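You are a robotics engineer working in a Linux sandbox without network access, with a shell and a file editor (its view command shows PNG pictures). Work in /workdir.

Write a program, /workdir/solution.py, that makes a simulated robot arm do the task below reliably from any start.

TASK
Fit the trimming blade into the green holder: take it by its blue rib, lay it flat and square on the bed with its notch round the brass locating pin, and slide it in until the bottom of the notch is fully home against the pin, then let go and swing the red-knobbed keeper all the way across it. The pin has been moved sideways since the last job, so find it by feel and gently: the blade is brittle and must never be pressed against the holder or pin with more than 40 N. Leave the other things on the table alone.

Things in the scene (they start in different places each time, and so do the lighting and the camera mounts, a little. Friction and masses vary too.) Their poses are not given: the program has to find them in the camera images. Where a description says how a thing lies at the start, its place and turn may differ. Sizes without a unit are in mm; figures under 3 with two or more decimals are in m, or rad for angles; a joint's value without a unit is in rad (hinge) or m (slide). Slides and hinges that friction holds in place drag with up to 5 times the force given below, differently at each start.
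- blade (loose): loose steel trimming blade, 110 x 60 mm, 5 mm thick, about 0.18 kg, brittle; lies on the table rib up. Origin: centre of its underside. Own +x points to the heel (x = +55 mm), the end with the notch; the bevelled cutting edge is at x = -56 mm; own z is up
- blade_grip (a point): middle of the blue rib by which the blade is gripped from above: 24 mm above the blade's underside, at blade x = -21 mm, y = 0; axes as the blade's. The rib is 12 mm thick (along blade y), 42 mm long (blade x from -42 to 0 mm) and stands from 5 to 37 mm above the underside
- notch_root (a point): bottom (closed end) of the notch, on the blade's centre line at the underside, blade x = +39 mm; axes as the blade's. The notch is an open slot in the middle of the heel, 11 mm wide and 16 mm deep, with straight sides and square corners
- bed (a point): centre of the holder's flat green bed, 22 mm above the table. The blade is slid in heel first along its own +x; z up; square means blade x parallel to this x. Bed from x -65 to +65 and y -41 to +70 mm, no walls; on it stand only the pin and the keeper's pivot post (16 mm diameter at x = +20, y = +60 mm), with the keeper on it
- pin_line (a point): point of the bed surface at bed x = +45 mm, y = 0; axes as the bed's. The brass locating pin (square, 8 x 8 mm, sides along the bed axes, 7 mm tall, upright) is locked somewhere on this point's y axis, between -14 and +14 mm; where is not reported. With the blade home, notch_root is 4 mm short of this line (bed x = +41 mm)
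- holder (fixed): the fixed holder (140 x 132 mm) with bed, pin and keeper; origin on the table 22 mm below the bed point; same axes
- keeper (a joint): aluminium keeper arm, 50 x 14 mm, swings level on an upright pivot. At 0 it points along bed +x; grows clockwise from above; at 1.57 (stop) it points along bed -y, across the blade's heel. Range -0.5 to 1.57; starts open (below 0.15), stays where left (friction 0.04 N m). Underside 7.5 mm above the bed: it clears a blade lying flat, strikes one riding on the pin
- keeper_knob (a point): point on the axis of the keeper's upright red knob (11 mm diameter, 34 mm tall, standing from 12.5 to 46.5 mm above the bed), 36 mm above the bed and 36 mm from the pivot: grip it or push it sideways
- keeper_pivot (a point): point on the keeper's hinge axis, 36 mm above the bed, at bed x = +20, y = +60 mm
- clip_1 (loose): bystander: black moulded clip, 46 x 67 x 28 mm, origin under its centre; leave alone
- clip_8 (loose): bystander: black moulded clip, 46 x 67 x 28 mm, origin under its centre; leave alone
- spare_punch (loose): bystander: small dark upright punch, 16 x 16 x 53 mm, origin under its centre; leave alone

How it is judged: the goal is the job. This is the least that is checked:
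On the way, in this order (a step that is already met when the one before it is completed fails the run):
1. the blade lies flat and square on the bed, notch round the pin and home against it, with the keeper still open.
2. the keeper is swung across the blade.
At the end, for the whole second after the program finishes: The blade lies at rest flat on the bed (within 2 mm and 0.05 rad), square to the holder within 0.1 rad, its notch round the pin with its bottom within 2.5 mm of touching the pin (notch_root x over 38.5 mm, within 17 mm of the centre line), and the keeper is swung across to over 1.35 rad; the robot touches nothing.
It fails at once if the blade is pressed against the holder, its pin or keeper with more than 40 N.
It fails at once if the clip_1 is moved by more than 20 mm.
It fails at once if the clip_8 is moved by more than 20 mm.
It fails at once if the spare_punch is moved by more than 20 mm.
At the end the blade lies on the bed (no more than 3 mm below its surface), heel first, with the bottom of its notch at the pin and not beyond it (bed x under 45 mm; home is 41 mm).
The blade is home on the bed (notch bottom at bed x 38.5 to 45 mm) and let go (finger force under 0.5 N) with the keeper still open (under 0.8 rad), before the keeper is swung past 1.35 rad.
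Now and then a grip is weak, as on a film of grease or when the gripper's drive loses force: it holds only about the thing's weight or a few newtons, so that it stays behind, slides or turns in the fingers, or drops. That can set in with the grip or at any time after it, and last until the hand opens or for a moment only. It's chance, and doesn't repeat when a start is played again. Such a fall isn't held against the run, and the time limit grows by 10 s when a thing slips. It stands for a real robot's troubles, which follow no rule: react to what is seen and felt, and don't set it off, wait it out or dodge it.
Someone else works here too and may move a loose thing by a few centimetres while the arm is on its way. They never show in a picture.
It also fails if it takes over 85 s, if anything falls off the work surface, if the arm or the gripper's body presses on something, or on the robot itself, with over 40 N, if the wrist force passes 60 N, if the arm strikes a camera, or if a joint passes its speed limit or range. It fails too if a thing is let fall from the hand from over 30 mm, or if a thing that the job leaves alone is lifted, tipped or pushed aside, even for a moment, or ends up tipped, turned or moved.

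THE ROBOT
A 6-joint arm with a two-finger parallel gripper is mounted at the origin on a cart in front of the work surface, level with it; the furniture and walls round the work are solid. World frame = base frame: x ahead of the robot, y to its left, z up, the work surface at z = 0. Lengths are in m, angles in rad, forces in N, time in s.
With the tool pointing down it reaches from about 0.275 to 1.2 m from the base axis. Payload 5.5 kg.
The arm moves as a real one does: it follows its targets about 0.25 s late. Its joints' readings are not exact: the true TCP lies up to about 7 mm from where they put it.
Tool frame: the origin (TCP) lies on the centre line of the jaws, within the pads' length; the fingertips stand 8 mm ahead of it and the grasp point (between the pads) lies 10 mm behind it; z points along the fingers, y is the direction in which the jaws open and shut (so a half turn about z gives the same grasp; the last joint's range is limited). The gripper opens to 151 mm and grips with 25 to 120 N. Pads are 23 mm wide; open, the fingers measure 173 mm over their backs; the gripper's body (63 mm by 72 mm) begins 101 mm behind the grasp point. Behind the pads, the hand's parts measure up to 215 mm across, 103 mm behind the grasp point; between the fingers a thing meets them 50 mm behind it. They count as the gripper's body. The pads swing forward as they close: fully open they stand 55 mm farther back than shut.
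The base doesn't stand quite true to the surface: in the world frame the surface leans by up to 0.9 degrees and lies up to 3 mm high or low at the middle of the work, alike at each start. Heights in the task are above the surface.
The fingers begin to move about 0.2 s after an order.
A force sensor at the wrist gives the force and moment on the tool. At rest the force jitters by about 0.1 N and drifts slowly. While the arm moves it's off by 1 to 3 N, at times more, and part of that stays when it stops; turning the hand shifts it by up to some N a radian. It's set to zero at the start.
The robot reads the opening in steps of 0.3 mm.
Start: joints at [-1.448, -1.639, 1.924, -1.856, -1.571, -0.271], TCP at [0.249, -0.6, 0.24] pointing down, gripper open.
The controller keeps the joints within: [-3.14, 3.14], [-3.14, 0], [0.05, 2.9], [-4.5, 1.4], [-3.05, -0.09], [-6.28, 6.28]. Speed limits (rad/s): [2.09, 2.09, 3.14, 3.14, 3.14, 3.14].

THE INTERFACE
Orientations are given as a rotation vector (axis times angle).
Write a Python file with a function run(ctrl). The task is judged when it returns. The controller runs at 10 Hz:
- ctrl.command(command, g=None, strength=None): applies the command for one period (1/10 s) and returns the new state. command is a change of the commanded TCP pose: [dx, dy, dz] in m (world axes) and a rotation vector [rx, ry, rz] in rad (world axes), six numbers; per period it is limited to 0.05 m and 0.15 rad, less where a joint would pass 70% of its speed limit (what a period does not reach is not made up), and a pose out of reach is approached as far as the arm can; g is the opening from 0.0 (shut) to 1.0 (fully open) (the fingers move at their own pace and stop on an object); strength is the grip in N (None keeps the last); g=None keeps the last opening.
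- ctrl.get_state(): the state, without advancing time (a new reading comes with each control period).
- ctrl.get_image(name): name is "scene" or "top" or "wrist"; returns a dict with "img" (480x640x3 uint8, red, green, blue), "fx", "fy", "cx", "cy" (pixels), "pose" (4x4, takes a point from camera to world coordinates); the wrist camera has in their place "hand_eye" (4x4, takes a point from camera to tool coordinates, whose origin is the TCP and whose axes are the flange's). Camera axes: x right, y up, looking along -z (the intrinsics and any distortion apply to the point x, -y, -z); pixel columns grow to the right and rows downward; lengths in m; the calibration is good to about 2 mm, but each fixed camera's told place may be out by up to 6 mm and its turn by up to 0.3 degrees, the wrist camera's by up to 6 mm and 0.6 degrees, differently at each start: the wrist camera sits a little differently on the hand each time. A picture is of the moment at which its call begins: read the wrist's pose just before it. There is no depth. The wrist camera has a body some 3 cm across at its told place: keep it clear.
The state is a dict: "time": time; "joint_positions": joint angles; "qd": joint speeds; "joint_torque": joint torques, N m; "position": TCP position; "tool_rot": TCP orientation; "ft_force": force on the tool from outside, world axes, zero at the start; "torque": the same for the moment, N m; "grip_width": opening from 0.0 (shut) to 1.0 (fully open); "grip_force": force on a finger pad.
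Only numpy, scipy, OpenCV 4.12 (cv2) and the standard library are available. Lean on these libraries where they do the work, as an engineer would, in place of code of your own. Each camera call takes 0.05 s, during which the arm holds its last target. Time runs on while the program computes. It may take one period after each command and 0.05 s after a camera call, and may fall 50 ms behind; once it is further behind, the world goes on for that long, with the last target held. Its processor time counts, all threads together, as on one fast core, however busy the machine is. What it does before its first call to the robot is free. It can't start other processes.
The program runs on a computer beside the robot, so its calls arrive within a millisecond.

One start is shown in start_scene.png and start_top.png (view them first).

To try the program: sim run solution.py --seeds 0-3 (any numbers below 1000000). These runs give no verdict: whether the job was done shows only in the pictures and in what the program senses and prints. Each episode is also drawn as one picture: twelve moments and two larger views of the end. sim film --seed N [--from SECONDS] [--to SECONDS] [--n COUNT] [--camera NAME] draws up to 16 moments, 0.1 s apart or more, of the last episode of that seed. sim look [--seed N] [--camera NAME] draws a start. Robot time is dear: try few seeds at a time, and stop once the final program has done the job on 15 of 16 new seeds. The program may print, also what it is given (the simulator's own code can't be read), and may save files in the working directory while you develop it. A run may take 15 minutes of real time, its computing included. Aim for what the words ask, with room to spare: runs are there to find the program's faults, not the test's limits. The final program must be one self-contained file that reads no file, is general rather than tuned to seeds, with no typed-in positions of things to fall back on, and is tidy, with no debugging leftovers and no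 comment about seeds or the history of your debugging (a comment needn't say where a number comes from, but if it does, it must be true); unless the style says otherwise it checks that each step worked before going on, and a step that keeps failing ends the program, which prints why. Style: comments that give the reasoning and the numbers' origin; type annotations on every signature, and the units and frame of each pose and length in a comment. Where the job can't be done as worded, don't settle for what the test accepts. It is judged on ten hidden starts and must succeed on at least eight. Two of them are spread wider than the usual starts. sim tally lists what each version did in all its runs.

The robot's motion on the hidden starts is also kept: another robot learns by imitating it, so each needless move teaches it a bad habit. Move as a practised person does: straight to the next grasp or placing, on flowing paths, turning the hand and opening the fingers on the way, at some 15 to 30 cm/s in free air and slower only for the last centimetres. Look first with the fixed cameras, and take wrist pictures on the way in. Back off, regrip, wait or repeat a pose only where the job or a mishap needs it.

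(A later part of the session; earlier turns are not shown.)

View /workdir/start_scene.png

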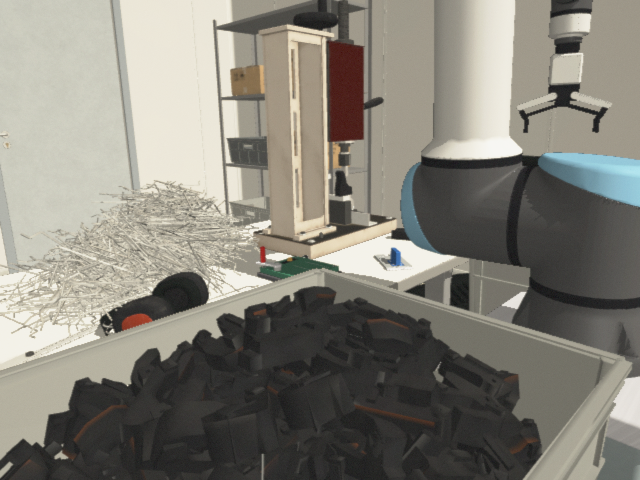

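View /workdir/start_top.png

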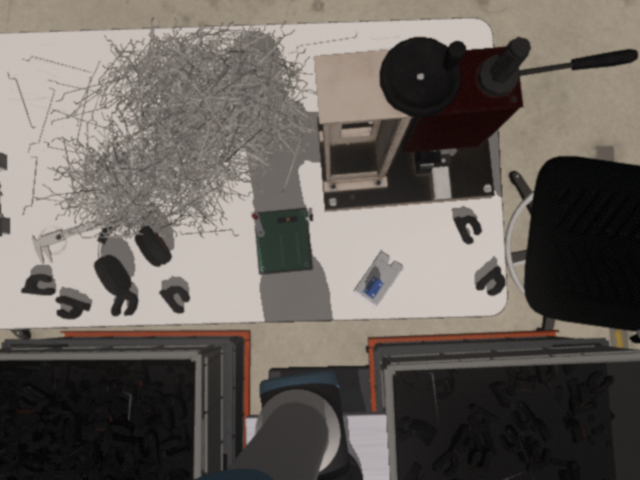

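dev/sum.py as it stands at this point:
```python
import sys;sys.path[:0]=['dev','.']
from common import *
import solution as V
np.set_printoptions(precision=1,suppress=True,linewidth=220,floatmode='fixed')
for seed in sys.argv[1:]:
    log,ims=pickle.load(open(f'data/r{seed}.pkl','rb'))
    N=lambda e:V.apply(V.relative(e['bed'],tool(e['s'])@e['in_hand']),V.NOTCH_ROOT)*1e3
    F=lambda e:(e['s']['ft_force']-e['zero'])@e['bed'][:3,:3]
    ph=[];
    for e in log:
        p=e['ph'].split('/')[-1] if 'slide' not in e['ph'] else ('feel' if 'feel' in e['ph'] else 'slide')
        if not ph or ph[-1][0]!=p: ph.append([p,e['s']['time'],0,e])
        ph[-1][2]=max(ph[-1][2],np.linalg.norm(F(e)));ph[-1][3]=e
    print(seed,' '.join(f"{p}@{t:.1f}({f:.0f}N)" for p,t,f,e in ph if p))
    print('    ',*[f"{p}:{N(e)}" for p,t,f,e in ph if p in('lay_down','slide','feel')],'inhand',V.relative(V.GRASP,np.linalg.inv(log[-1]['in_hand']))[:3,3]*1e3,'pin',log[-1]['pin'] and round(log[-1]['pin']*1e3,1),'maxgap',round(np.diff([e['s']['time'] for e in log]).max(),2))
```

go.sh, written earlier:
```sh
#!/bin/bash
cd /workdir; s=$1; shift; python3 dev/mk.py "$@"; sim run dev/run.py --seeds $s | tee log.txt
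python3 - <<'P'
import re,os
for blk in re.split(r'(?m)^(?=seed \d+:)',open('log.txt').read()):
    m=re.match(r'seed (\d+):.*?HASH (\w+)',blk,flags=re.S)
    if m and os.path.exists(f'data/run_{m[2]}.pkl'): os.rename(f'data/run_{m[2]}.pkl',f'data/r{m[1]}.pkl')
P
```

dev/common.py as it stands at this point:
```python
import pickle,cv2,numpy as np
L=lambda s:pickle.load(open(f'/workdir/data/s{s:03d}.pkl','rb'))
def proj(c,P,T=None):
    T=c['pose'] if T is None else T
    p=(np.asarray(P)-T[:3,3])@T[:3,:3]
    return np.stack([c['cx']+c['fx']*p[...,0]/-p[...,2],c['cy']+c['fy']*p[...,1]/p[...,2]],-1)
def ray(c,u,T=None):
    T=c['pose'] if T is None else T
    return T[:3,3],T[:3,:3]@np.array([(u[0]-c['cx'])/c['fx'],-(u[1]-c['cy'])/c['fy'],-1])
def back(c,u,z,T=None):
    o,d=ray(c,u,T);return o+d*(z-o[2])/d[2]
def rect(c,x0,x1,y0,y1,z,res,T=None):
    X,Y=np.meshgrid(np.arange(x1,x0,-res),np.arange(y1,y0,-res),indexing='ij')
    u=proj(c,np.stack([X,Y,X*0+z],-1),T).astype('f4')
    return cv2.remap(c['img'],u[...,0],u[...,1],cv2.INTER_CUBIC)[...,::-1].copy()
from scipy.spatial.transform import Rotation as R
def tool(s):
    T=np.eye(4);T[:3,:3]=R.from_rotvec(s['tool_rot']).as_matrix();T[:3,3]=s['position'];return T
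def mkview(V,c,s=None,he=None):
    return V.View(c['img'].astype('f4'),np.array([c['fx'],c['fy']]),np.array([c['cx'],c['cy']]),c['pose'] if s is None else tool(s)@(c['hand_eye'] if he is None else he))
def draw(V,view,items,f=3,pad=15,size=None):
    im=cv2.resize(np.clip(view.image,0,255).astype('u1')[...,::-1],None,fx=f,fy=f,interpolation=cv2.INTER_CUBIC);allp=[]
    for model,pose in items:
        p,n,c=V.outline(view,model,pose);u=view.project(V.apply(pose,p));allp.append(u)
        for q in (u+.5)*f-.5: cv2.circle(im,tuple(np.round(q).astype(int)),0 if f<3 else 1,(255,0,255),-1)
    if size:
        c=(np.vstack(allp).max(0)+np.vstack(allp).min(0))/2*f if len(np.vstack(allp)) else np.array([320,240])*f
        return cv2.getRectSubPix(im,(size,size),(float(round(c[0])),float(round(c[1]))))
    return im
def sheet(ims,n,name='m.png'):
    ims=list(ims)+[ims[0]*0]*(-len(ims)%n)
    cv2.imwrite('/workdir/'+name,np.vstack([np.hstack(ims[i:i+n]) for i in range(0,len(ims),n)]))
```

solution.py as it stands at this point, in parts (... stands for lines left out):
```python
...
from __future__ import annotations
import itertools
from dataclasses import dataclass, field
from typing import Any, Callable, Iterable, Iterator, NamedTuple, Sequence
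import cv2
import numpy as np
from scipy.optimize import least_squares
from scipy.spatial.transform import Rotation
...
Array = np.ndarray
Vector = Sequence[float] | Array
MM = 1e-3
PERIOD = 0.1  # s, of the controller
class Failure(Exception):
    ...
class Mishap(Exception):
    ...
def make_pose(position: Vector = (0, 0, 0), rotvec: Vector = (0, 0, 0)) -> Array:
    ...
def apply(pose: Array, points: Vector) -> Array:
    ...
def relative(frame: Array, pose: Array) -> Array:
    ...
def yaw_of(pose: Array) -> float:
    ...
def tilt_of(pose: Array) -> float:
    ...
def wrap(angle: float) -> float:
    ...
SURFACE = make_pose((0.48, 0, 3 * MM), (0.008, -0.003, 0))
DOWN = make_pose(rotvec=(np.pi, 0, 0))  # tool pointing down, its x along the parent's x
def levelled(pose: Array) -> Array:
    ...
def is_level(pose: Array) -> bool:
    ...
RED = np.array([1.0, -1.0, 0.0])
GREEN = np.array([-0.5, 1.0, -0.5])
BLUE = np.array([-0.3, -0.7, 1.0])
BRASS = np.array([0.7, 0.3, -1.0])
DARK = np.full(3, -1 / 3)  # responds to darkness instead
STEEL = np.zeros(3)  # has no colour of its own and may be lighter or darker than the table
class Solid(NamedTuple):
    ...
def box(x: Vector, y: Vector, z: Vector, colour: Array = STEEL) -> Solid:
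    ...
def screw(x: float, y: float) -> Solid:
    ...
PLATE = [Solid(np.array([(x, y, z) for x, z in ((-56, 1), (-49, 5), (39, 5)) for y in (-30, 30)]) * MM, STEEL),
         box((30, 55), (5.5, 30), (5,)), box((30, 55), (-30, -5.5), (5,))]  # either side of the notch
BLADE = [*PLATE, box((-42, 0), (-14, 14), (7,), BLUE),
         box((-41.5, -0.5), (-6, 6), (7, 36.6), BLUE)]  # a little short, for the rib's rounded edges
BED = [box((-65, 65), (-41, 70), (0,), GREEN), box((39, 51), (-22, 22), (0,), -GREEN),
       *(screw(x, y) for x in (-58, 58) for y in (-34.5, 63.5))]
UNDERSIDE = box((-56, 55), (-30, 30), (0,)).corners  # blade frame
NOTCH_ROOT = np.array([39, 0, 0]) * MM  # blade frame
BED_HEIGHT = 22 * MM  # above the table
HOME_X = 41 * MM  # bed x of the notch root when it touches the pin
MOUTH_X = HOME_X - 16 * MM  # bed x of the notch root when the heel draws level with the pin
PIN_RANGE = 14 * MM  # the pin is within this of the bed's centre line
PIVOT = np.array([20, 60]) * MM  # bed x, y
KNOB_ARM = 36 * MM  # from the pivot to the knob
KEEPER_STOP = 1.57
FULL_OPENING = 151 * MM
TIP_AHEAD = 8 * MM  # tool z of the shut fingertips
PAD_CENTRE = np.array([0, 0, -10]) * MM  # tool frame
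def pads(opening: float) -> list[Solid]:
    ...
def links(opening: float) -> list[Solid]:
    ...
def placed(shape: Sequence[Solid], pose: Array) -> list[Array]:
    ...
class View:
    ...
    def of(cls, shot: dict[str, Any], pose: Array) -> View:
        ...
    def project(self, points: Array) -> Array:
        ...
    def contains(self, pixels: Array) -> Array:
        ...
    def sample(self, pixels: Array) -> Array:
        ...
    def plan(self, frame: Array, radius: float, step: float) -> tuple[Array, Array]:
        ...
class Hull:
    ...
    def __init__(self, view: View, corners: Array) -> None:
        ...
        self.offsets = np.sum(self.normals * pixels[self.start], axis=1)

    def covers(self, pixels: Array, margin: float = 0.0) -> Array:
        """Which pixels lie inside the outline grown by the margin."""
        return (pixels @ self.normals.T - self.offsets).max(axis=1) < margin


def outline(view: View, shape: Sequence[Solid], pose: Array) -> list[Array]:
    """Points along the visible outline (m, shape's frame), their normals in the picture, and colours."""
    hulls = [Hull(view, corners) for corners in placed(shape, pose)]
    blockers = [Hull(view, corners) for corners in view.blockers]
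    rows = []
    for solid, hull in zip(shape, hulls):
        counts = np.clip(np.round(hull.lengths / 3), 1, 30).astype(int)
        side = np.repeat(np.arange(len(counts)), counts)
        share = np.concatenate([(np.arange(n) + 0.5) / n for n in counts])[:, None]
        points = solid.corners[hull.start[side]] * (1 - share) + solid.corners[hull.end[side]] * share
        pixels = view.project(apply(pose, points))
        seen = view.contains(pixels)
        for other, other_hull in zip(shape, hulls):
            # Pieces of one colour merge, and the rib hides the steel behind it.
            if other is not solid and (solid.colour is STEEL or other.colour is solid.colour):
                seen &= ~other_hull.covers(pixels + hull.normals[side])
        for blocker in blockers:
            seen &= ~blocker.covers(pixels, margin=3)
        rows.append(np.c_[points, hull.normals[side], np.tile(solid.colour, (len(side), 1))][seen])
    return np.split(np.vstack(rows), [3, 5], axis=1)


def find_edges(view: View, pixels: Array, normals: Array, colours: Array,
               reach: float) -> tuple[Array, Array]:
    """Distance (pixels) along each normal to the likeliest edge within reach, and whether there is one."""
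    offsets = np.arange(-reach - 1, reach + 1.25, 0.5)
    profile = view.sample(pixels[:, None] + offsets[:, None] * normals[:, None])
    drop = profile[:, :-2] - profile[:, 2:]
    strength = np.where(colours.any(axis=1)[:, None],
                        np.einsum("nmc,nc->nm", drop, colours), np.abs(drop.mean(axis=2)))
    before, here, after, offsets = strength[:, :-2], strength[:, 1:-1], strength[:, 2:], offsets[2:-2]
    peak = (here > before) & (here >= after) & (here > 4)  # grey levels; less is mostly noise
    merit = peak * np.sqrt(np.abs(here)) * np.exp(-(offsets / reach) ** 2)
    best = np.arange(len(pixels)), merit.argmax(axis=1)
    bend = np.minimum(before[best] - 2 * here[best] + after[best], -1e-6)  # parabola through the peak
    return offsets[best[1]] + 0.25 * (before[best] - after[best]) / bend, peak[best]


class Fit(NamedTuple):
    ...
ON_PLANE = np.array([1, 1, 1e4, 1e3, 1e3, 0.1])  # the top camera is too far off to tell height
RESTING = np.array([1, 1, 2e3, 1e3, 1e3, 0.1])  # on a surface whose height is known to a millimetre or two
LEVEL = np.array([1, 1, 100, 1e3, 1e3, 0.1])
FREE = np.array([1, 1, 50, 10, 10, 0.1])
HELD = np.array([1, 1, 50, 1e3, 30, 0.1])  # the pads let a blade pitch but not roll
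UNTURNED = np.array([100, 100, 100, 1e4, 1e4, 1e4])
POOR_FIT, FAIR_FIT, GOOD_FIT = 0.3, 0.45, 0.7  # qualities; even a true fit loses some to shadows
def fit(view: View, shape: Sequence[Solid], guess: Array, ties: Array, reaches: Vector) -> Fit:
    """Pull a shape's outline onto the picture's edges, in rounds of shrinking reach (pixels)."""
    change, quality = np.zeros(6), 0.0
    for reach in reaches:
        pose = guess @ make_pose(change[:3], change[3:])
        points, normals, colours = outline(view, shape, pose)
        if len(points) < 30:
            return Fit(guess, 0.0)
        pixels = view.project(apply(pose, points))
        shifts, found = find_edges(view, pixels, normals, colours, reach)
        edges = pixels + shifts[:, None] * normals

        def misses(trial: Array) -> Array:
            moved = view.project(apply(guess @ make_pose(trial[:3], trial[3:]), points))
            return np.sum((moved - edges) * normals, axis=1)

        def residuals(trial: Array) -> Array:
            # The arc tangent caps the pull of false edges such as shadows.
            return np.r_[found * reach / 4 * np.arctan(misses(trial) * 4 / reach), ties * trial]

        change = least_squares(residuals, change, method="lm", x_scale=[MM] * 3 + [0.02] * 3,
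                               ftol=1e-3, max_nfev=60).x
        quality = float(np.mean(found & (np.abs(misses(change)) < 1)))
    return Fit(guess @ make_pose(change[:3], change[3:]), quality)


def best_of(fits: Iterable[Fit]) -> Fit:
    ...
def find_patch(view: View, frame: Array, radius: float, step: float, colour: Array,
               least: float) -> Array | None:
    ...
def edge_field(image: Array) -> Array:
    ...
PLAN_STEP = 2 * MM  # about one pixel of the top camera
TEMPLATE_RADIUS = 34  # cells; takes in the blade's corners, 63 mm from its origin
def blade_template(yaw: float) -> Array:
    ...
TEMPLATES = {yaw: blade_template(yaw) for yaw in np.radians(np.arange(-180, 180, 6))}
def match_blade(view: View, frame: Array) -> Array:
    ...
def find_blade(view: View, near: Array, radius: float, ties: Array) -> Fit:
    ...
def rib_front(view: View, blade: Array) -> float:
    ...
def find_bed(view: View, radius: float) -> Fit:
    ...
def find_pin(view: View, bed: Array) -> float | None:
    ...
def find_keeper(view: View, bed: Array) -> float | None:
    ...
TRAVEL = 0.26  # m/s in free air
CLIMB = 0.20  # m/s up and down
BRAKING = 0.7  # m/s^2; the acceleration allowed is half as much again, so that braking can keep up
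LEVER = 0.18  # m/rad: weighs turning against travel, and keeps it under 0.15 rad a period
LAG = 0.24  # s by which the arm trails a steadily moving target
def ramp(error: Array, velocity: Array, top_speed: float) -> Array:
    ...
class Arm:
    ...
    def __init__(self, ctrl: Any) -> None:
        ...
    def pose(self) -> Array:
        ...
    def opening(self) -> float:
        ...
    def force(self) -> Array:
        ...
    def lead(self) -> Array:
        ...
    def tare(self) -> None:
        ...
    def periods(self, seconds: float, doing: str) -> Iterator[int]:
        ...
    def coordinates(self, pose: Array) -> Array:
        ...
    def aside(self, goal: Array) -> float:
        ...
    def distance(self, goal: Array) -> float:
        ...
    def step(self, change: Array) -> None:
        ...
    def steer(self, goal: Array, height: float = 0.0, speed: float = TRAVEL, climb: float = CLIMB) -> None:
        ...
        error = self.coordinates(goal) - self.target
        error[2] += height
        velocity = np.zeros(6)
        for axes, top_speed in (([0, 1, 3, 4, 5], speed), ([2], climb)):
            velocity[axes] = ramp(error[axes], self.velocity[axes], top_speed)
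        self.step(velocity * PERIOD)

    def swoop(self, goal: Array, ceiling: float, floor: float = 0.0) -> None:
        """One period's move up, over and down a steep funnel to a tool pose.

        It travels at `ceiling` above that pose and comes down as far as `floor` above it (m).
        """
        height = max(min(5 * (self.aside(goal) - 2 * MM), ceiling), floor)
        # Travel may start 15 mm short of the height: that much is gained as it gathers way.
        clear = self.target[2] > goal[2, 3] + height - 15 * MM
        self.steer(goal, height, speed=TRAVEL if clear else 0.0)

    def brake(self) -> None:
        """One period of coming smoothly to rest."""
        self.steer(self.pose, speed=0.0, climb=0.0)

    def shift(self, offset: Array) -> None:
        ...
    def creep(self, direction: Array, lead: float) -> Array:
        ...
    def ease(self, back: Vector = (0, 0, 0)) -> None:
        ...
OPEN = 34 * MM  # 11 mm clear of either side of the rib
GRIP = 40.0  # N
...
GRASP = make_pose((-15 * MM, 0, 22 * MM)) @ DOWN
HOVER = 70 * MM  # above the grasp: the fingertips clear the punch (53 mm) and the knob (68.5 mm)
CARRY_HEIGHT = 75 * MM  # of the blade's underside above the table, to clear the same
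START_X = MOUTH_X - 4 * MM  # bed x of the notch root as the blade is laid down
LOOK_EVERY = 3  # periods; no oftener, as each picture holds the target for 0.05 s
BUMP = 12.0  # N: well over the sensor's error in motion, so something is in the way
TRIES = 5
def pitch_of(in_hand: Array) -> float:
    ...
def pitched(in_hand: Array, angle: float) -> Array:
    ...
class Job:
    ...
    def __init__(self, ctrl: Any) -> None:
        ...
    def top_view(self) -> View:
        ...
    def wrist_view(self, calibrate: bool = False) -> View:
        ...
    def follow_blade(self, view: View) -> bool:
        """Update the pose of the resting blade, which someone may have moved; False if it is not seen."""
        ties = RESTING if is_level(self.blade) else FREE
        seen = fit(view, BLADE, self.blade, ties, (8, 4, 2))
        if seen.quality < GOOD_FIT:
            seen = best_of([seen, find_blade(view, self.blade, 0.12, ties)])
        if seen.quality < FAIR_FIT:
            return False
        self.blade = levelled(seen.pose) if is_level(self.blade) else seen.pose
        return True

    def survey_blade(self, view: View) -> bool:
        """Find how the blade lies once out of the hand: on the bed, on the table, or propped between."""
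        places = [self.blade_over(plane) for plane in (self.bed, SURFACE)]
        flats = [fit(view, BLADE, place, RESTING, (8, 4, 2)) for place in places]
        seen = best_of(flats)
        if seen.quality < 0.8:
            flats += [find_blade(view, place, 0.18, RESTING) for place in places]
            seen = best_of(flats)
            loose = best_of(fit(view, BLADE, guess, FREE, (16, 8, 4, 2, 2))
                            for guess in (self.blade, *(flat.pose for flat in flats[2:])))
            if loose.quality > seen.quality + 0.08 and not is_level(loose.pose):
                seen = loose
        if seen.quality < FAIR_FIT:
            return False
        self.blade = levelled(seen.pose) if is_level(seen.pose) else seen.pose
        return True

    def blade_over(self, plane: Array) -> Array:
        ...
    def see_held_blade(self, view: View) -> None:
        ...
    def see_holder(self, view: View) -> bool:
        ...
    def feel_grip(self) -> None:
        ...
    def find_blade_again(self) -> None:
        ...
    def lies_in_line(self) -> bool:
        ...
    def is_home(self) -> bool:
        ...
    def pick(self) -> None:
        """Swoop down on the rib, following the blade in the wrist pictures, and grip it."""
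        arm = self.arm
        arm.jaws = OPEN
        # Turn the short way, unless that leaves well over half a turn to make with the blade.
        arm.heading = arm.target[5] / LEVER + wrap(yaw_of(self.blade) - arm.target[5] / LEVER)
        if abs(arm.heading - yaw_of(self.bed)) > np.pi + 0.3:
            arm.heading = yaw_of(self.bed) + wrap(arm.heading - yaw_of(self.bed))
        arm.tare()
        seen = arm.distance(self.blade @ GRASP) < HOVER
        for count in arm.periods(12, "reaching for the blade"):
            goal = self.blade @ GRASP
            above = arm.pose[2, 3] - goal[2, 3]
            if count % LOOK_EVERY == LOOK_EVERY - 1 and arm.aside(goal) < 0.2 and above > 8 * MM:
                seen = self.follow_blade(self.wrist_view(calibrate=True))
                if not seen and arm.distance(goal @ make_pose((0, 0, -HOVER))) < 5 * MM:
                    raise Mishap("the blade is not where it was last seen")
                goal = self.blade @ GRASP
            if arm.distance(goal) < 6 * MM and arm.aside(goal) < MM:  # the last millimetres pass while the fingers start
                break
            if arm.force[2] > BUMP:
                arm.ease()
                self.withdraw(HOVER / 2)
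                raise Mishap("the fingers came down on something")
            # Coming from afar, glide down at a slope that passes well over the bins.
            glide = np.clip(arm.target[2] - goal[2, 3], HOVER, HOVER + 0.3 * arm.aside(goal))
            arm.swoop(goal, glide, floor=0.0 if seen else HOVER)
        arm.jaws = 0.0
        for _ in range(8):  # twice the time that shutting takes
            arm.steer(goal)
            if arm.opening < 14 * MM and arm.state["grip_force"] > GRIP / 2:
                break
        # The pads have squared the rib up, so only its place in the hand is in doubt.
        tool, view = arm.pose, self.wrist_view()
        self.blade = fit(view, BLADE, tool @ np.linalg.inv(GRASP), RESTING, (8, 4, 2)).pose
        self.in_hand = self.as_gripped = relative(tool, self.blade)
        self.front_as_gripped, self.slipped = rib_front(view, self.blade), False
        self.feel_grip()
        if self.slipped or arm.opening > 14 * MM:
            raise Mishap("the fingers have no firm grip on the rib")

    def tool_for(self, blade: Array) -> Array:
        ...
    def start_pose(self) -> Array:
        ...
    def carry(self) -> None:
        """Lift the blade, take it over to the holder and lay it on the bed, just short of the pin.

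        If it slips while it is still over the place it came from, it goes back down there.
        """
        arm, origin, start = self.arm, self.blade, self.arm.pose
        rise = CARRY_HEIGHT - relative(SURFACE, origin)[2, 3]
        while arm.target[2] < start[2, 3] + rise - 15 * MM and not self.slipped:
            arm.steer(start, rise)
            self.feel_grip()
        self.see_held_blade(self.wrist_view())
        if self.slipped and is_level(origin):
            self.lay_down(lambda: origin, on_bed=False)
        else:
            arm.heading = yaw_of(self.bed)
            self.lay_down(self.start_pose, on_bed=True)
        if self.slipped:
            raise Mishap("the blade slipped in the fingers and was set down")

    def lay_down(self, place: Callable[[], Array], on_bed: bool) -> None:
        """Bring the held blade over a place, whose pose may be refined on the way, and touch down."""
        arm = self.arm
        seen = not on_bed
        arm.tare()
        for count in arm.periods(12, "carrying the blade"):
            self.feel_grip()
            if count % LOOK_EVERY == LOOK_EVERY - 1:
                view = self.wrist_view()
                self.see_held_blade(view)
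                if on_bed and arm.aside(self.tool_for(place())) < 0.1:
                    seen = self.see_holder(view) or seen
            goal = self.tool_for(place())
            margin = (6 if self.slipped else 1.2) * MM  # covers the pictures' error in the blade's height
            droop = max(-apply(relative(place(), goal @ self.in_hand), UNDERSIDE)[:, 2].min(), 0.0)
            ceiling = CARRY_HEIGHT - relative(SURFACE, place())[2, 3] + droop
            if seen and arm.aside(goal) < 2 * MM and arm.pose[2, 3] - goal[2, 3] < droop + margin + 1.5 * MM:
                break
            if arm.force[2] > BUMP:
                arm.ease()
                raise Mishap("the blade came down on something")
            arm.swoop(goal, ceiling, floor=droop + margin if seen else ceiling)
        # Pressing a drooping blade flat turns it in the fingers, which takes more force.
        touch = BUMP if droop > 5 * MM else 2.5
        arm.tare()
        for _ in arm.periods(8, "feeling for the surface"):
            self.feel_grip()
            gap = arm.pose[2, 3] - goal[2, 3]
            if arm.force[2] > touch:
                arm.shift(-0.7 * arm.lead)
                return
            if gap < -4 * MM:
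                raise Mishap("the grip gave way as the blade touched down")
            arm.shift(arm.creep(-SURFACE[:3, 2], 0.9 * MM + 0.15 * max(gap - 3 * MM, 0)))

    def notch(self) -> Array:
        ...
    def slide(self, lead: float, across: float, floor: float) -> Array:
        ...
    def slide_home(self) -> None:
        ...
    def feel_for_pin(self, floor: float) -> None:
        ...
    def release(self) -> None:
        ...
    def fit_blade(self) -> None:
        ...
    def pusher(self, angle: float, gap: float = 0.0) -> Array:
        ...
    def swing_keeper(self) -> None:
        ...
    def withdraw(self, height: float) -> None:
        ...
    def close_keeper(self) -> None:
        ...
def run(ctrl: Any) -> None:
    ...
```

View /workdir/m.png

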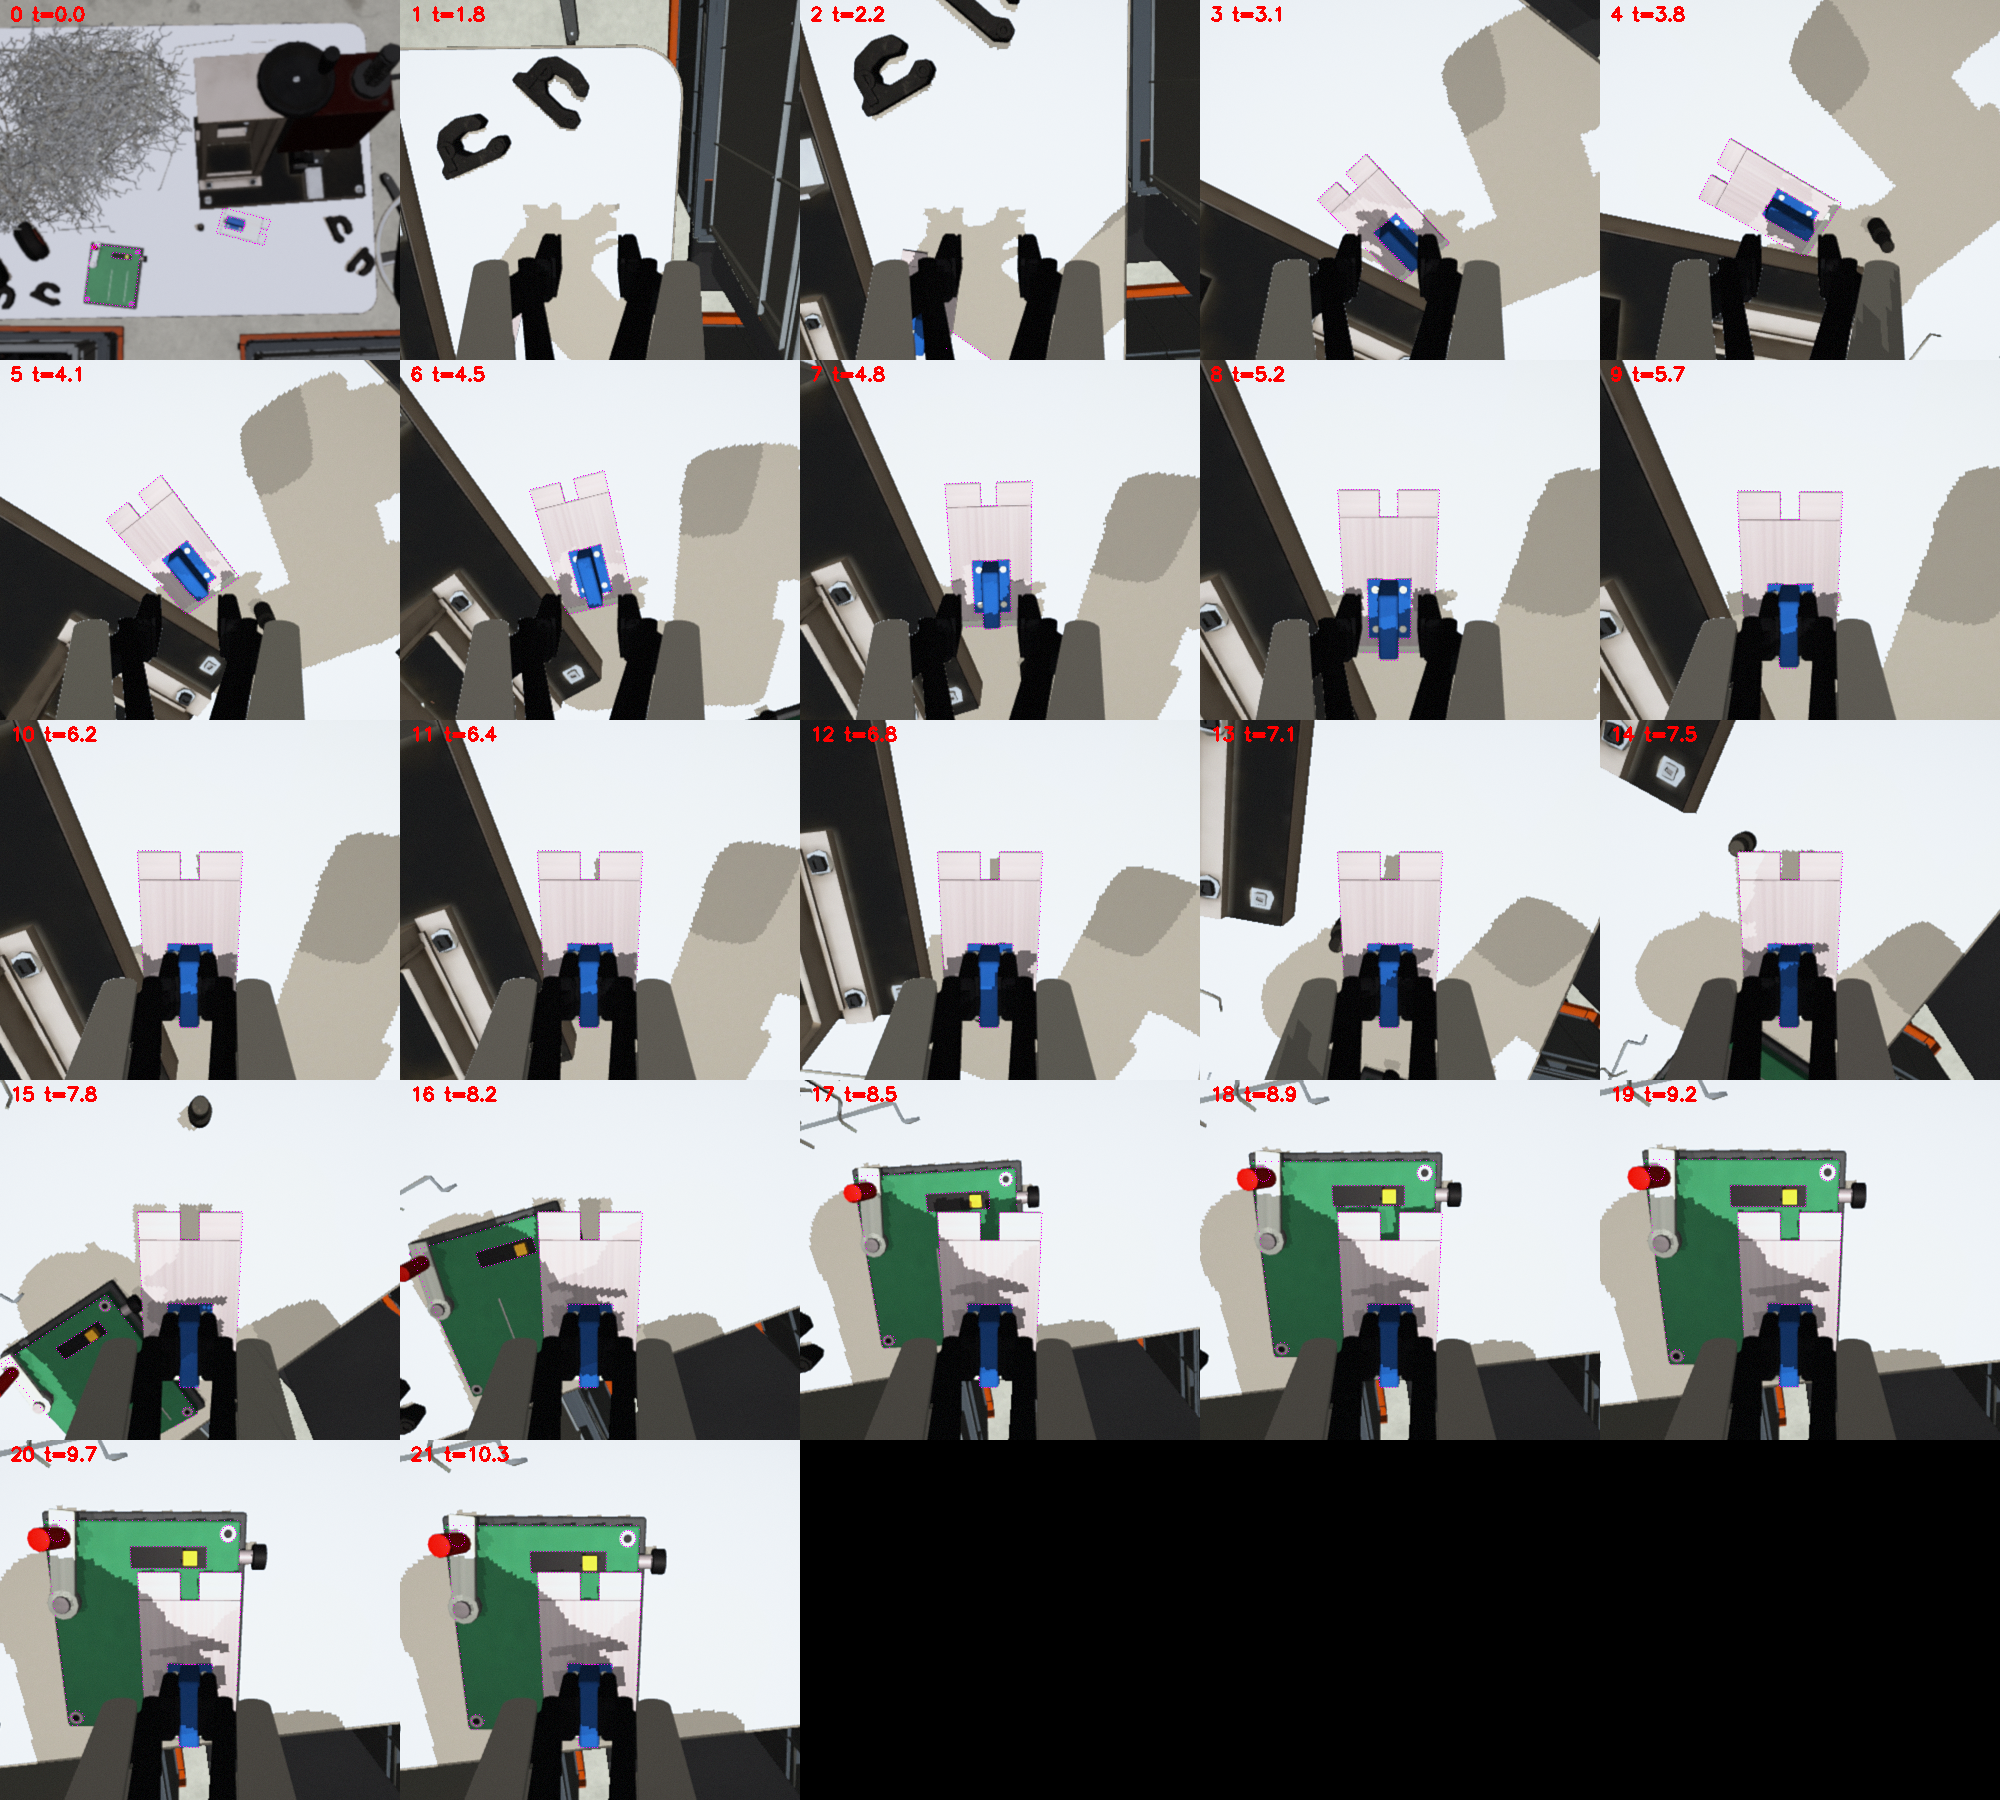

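```bash
cd /workdir; python3 - <<'E'
t=open('solution.py').read()
def rep(a,b):
    global t
    assert t.count(a)==1,a
    t=t.replace(a,b)
def between(a,b,new):
    global t
    i=t.index(a);j=t.index(b,i);t=t[:i]+new+t[j:]
between("def outline(","def find_edges",'''class Outline(NamedTuple):
    """Points along the part of a shape's outline that should show in a picture."""
    points: Array  # m, in the shape's frame
    normals: Array  # outward unit vectors in the picture
    colours: Array
    share: float  # of the whole outline; the rest is blocked or out of the picture


def outline(view: View, shape: Sequence[Solid], pose: Array) -> Outline:
    """The outline of a shape at a pose, with a point about every third pixel."""
    hulls = [Hull(view, corners) for corners in placed(shape, pose)]
    pieces = []
    for solid, hull in zip(shape, hulls):
        counts = np.clip(np.round(hull.lengths / 3), 1, 30).astype(int)
        side = np.repeat(np.arange(len(counts)), counts)
        along = np.concatenate([(np.arange(n) + 0.5) / n for n in counts])[:, None]
        points = solid.corners[hull.start[side]] * (1 - along) + solid.corners[hull.end[side]] * along
        just_outside = view.project(apply(pose, points)) + hull.normals[side]
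        outer = np.ones(len(points), bool)
        for other, other_hull in zip(shape, hulls):
            # Pieces of one colour merge, and the rib hides the steel behind it.
            if other is not solid and (solid.colour is STEEL or other.colour is solid.colour):
                outer &= ~other_hull.covers(just_outside)
        pieces.append(np.c_[points, hull.normals[side], np.tile(solid.colour, (len(side), 1))][outer])
    points, normals, colours = np.split(np.vstack(pieces), [3, 5], axis=1)
    pixels = view.project(apply(pose, points))
    seen = view.contains(pixels)
    for corners in view.blockers:
        seen &= ~Hull(view, corners).covers(pixels, margin=3)
    return Outline(points[seen], normals[seen], colours[seen], float(seen.mean()))


''')
rep("points, normals, colours = outline(view, shape, pose)\n        if len(points) < 30:","points, normals, colours, share = outline(view, shape, pose)\n        if share < 0.25:")
rep("quality = float(np.mean(found & (np.abs(misses(change)) < 1)))","# A small visible part fits almost anywhere, so it counts for less.\n        quality = float(np.mean(found & (np.abs(misses(change)) < 1))) * min(1.0, share / 0.5)")
between("        ties = RESTING if is_level(self.blade)","        if seen.quality < FAIR_FIT:\n            return False\n        self.blade = levelled(seen.pose) if is_level(self.blade)",'''        if outline(view, BLADE, self.blade).share < 0.6:  # still behind the hand
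            return False
        ties = RESTING if is_level(self.blade) else FREE
        seen = fit(view, BLADE, self.blade, ties, (8, 4, 2))
        if seen.quality < GOOD_FIT:
            found = find_blade(view, self.blade, 0.12, ties)
            # Only a good fit may send the hand round to a very different turn.
            if found.quality > GOOD_FIT or abs(yaw_of(relative(self.blade, found.pose))) < 0.5:
                seen = best_of([seen, found])
''')
rep('''        """One period of coming smoothly to rest."""
        self.steer(self.pose, speed=0.0, climb=0.0)''','''        """One period of coming to rest: smoothly, except that a descent stops at once."""
        if self.lead[2] < -2 * MM:
            self.ease()
        else:
            self.steer(self.pose, speed=0.0, climb=0.0)''')
rep("def swoop(self, goal: Array, ceiling: float, floor: float = 0.0)","def swoop(self, goal: Array, ceiling: float, floor: float = 0.0, climb: float = CLIMB)")
rep("self.steer(goal, height, speed=TRAVEL if clear else 0.0)","self.steer(goal, height, TRAVEL if clear else 0.0, climb)")
rep("arm.swoop(goal, ceiling, floor=droop + margin if seen else ceiling)","arm.swoop(goal, ceiling, droop + margin if seen else ceiling, CLIMB / 3 if self.slipped else CLIMB)")
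rep('''        if self.slipped and is_level(origin):''','''        if self.slipped and relative(origin, self.blade)[2, 3] < 8 * MM:
            raise Mishap("the grip was weak and the blade stayed behind")
        if self.slipped and is_level(origin):''')
rep('''            if count % LOOK_EVERY == LOOK_EVERY - 1:
                view = self.wrist_view()
                self.see_held_blade(view)
                if on_bed and arm.aside(self.tool_for(place())) < 0.1:
''','''            near = arm.aside(self.tool_for(place())) < 0.1
            if (count + 1) % (LOOK_EVERY if near else 2 * LOOK_EVERY) == 0:
                view = self.wrist_view()
                self.see_held_blade(view)
                if on_bed and near:
''')
rep("arm.aside(goal) < 0.2 and above","arm.aside(goal) < 0.15 and above")
open('solution.py','w').write(t)
E
sed -i 's/p,n,c=V.outline(view,model,pose)/p=V.outline(view,model,pose)[0]/' dev/common.py
for s in 14 27 8; do dev/go.sh $s; done; python3 dev/sum.py 14 27 8
```

```text
seed 14: ran (19.39 s, 0.09 s of it while the program computed)
  peaks (forces smoothed over 0.04 s; joint_speed as a share of its limit): {'wrist_N': 23.39, 'joint_speed': 0.45}
  printed:
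    done: notch root at bed x = 40.8 mm, keeper at 1.58 rad
    HASH 746f58 bed [40.8 -0.9  1. ] yaw -0.001 pin -0.0008372881355932205 off [-0.9  1.2 -5.4] 4
seed 14 drawn, picture: /workdir/pics/film_62_14.png
1 run
seed 27: ran (18.21 s, 0.71 s of it while the program computed)
  peaks (forces smoothed over 0.04 s; joint_speed as a share of its limit): {'wrist_N': 19.15, 'joint_speed': 0.38}; upsets: ['blade was moved 32 mm at 1.0 s']
  printed:
    done: notch root at bed x = 40.6 mm, keeper at 1.57 rad
    HASH 6157c1 bed [40.6 -6.9 -0.6] yaw 0.003 pin -0.0072930102720223456 off [0.8 4.2 0.6] 5
seed 27 drawn, picture: /workdir/pics/film_63_27.png
1 run
seed 8: ran (17.83 s, 0.08 s of it while the program computed)
  peaks (forces smoothed over 0.04 s; joint_speed as a share of its limit): {'wrist_N': 22.09, 'joint_speed': 0.38}; upsets: ['blade was moved 16 mm at 2.3 s']
  printed:
    done: notch root at bed x = 41.0 mm, keeper at 1.56 rad
    HASH 13977c bed [ 41.  -11.1  -0.1] yaw -0.001 pin -0.011238923395445135 off [-0.3 -1.6 -4.8] 5
seed 8 drawn, picture: /workdir/pics/film_64_8.png
1 run
14 pick@0.2(8N) carry@5.4(4N) lay_down@5.8(12N) slide@10.2(16N) release@13.1(11N) swing_keeper@13.4(20N) withdraw@17.3(12N)
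     lay_down:[21.4 -1.1 -0.1] slide:[41.4 -1.1  0.4] inhand [ 1.2  0.1 -4.3] pin -0.9 maxgap 0.15
27 pick@0.2(7N) carry@3.3(3N) lay_down@3.8(11N) slide@6.2(13N) feel@7.3(20N) slide@8.8(8N) release@10.4(5N) withdraw@11.0(2N) swing_keeper@12.3(13N) withdraw@15.9(7N)
     lay_down:[ 21.5 -14.2   1.8] slide:[ 25.5 -13.8   2.4] feel:[26.9 -6.8  3.2] slide:[41.2 -7.0  1.7] inhand [ 0.8 -0.2 -2.6] pin -7.3 maxgap 0.36
8 pick@0.2(7N) carry@4.3(3N) lay_down@4.8(6N) slide@8.9(14N) release@11.5(9N) swing_keeper@11.9(18N) withdraw@15.8(11N)
     lay_down:[ 21.1 -11.0   0.6] slide:[ 41.1 -11.3   1.4] inhand [ 1.4 -0.1 -4.8] pin -11.1 maxgap 0.15
```

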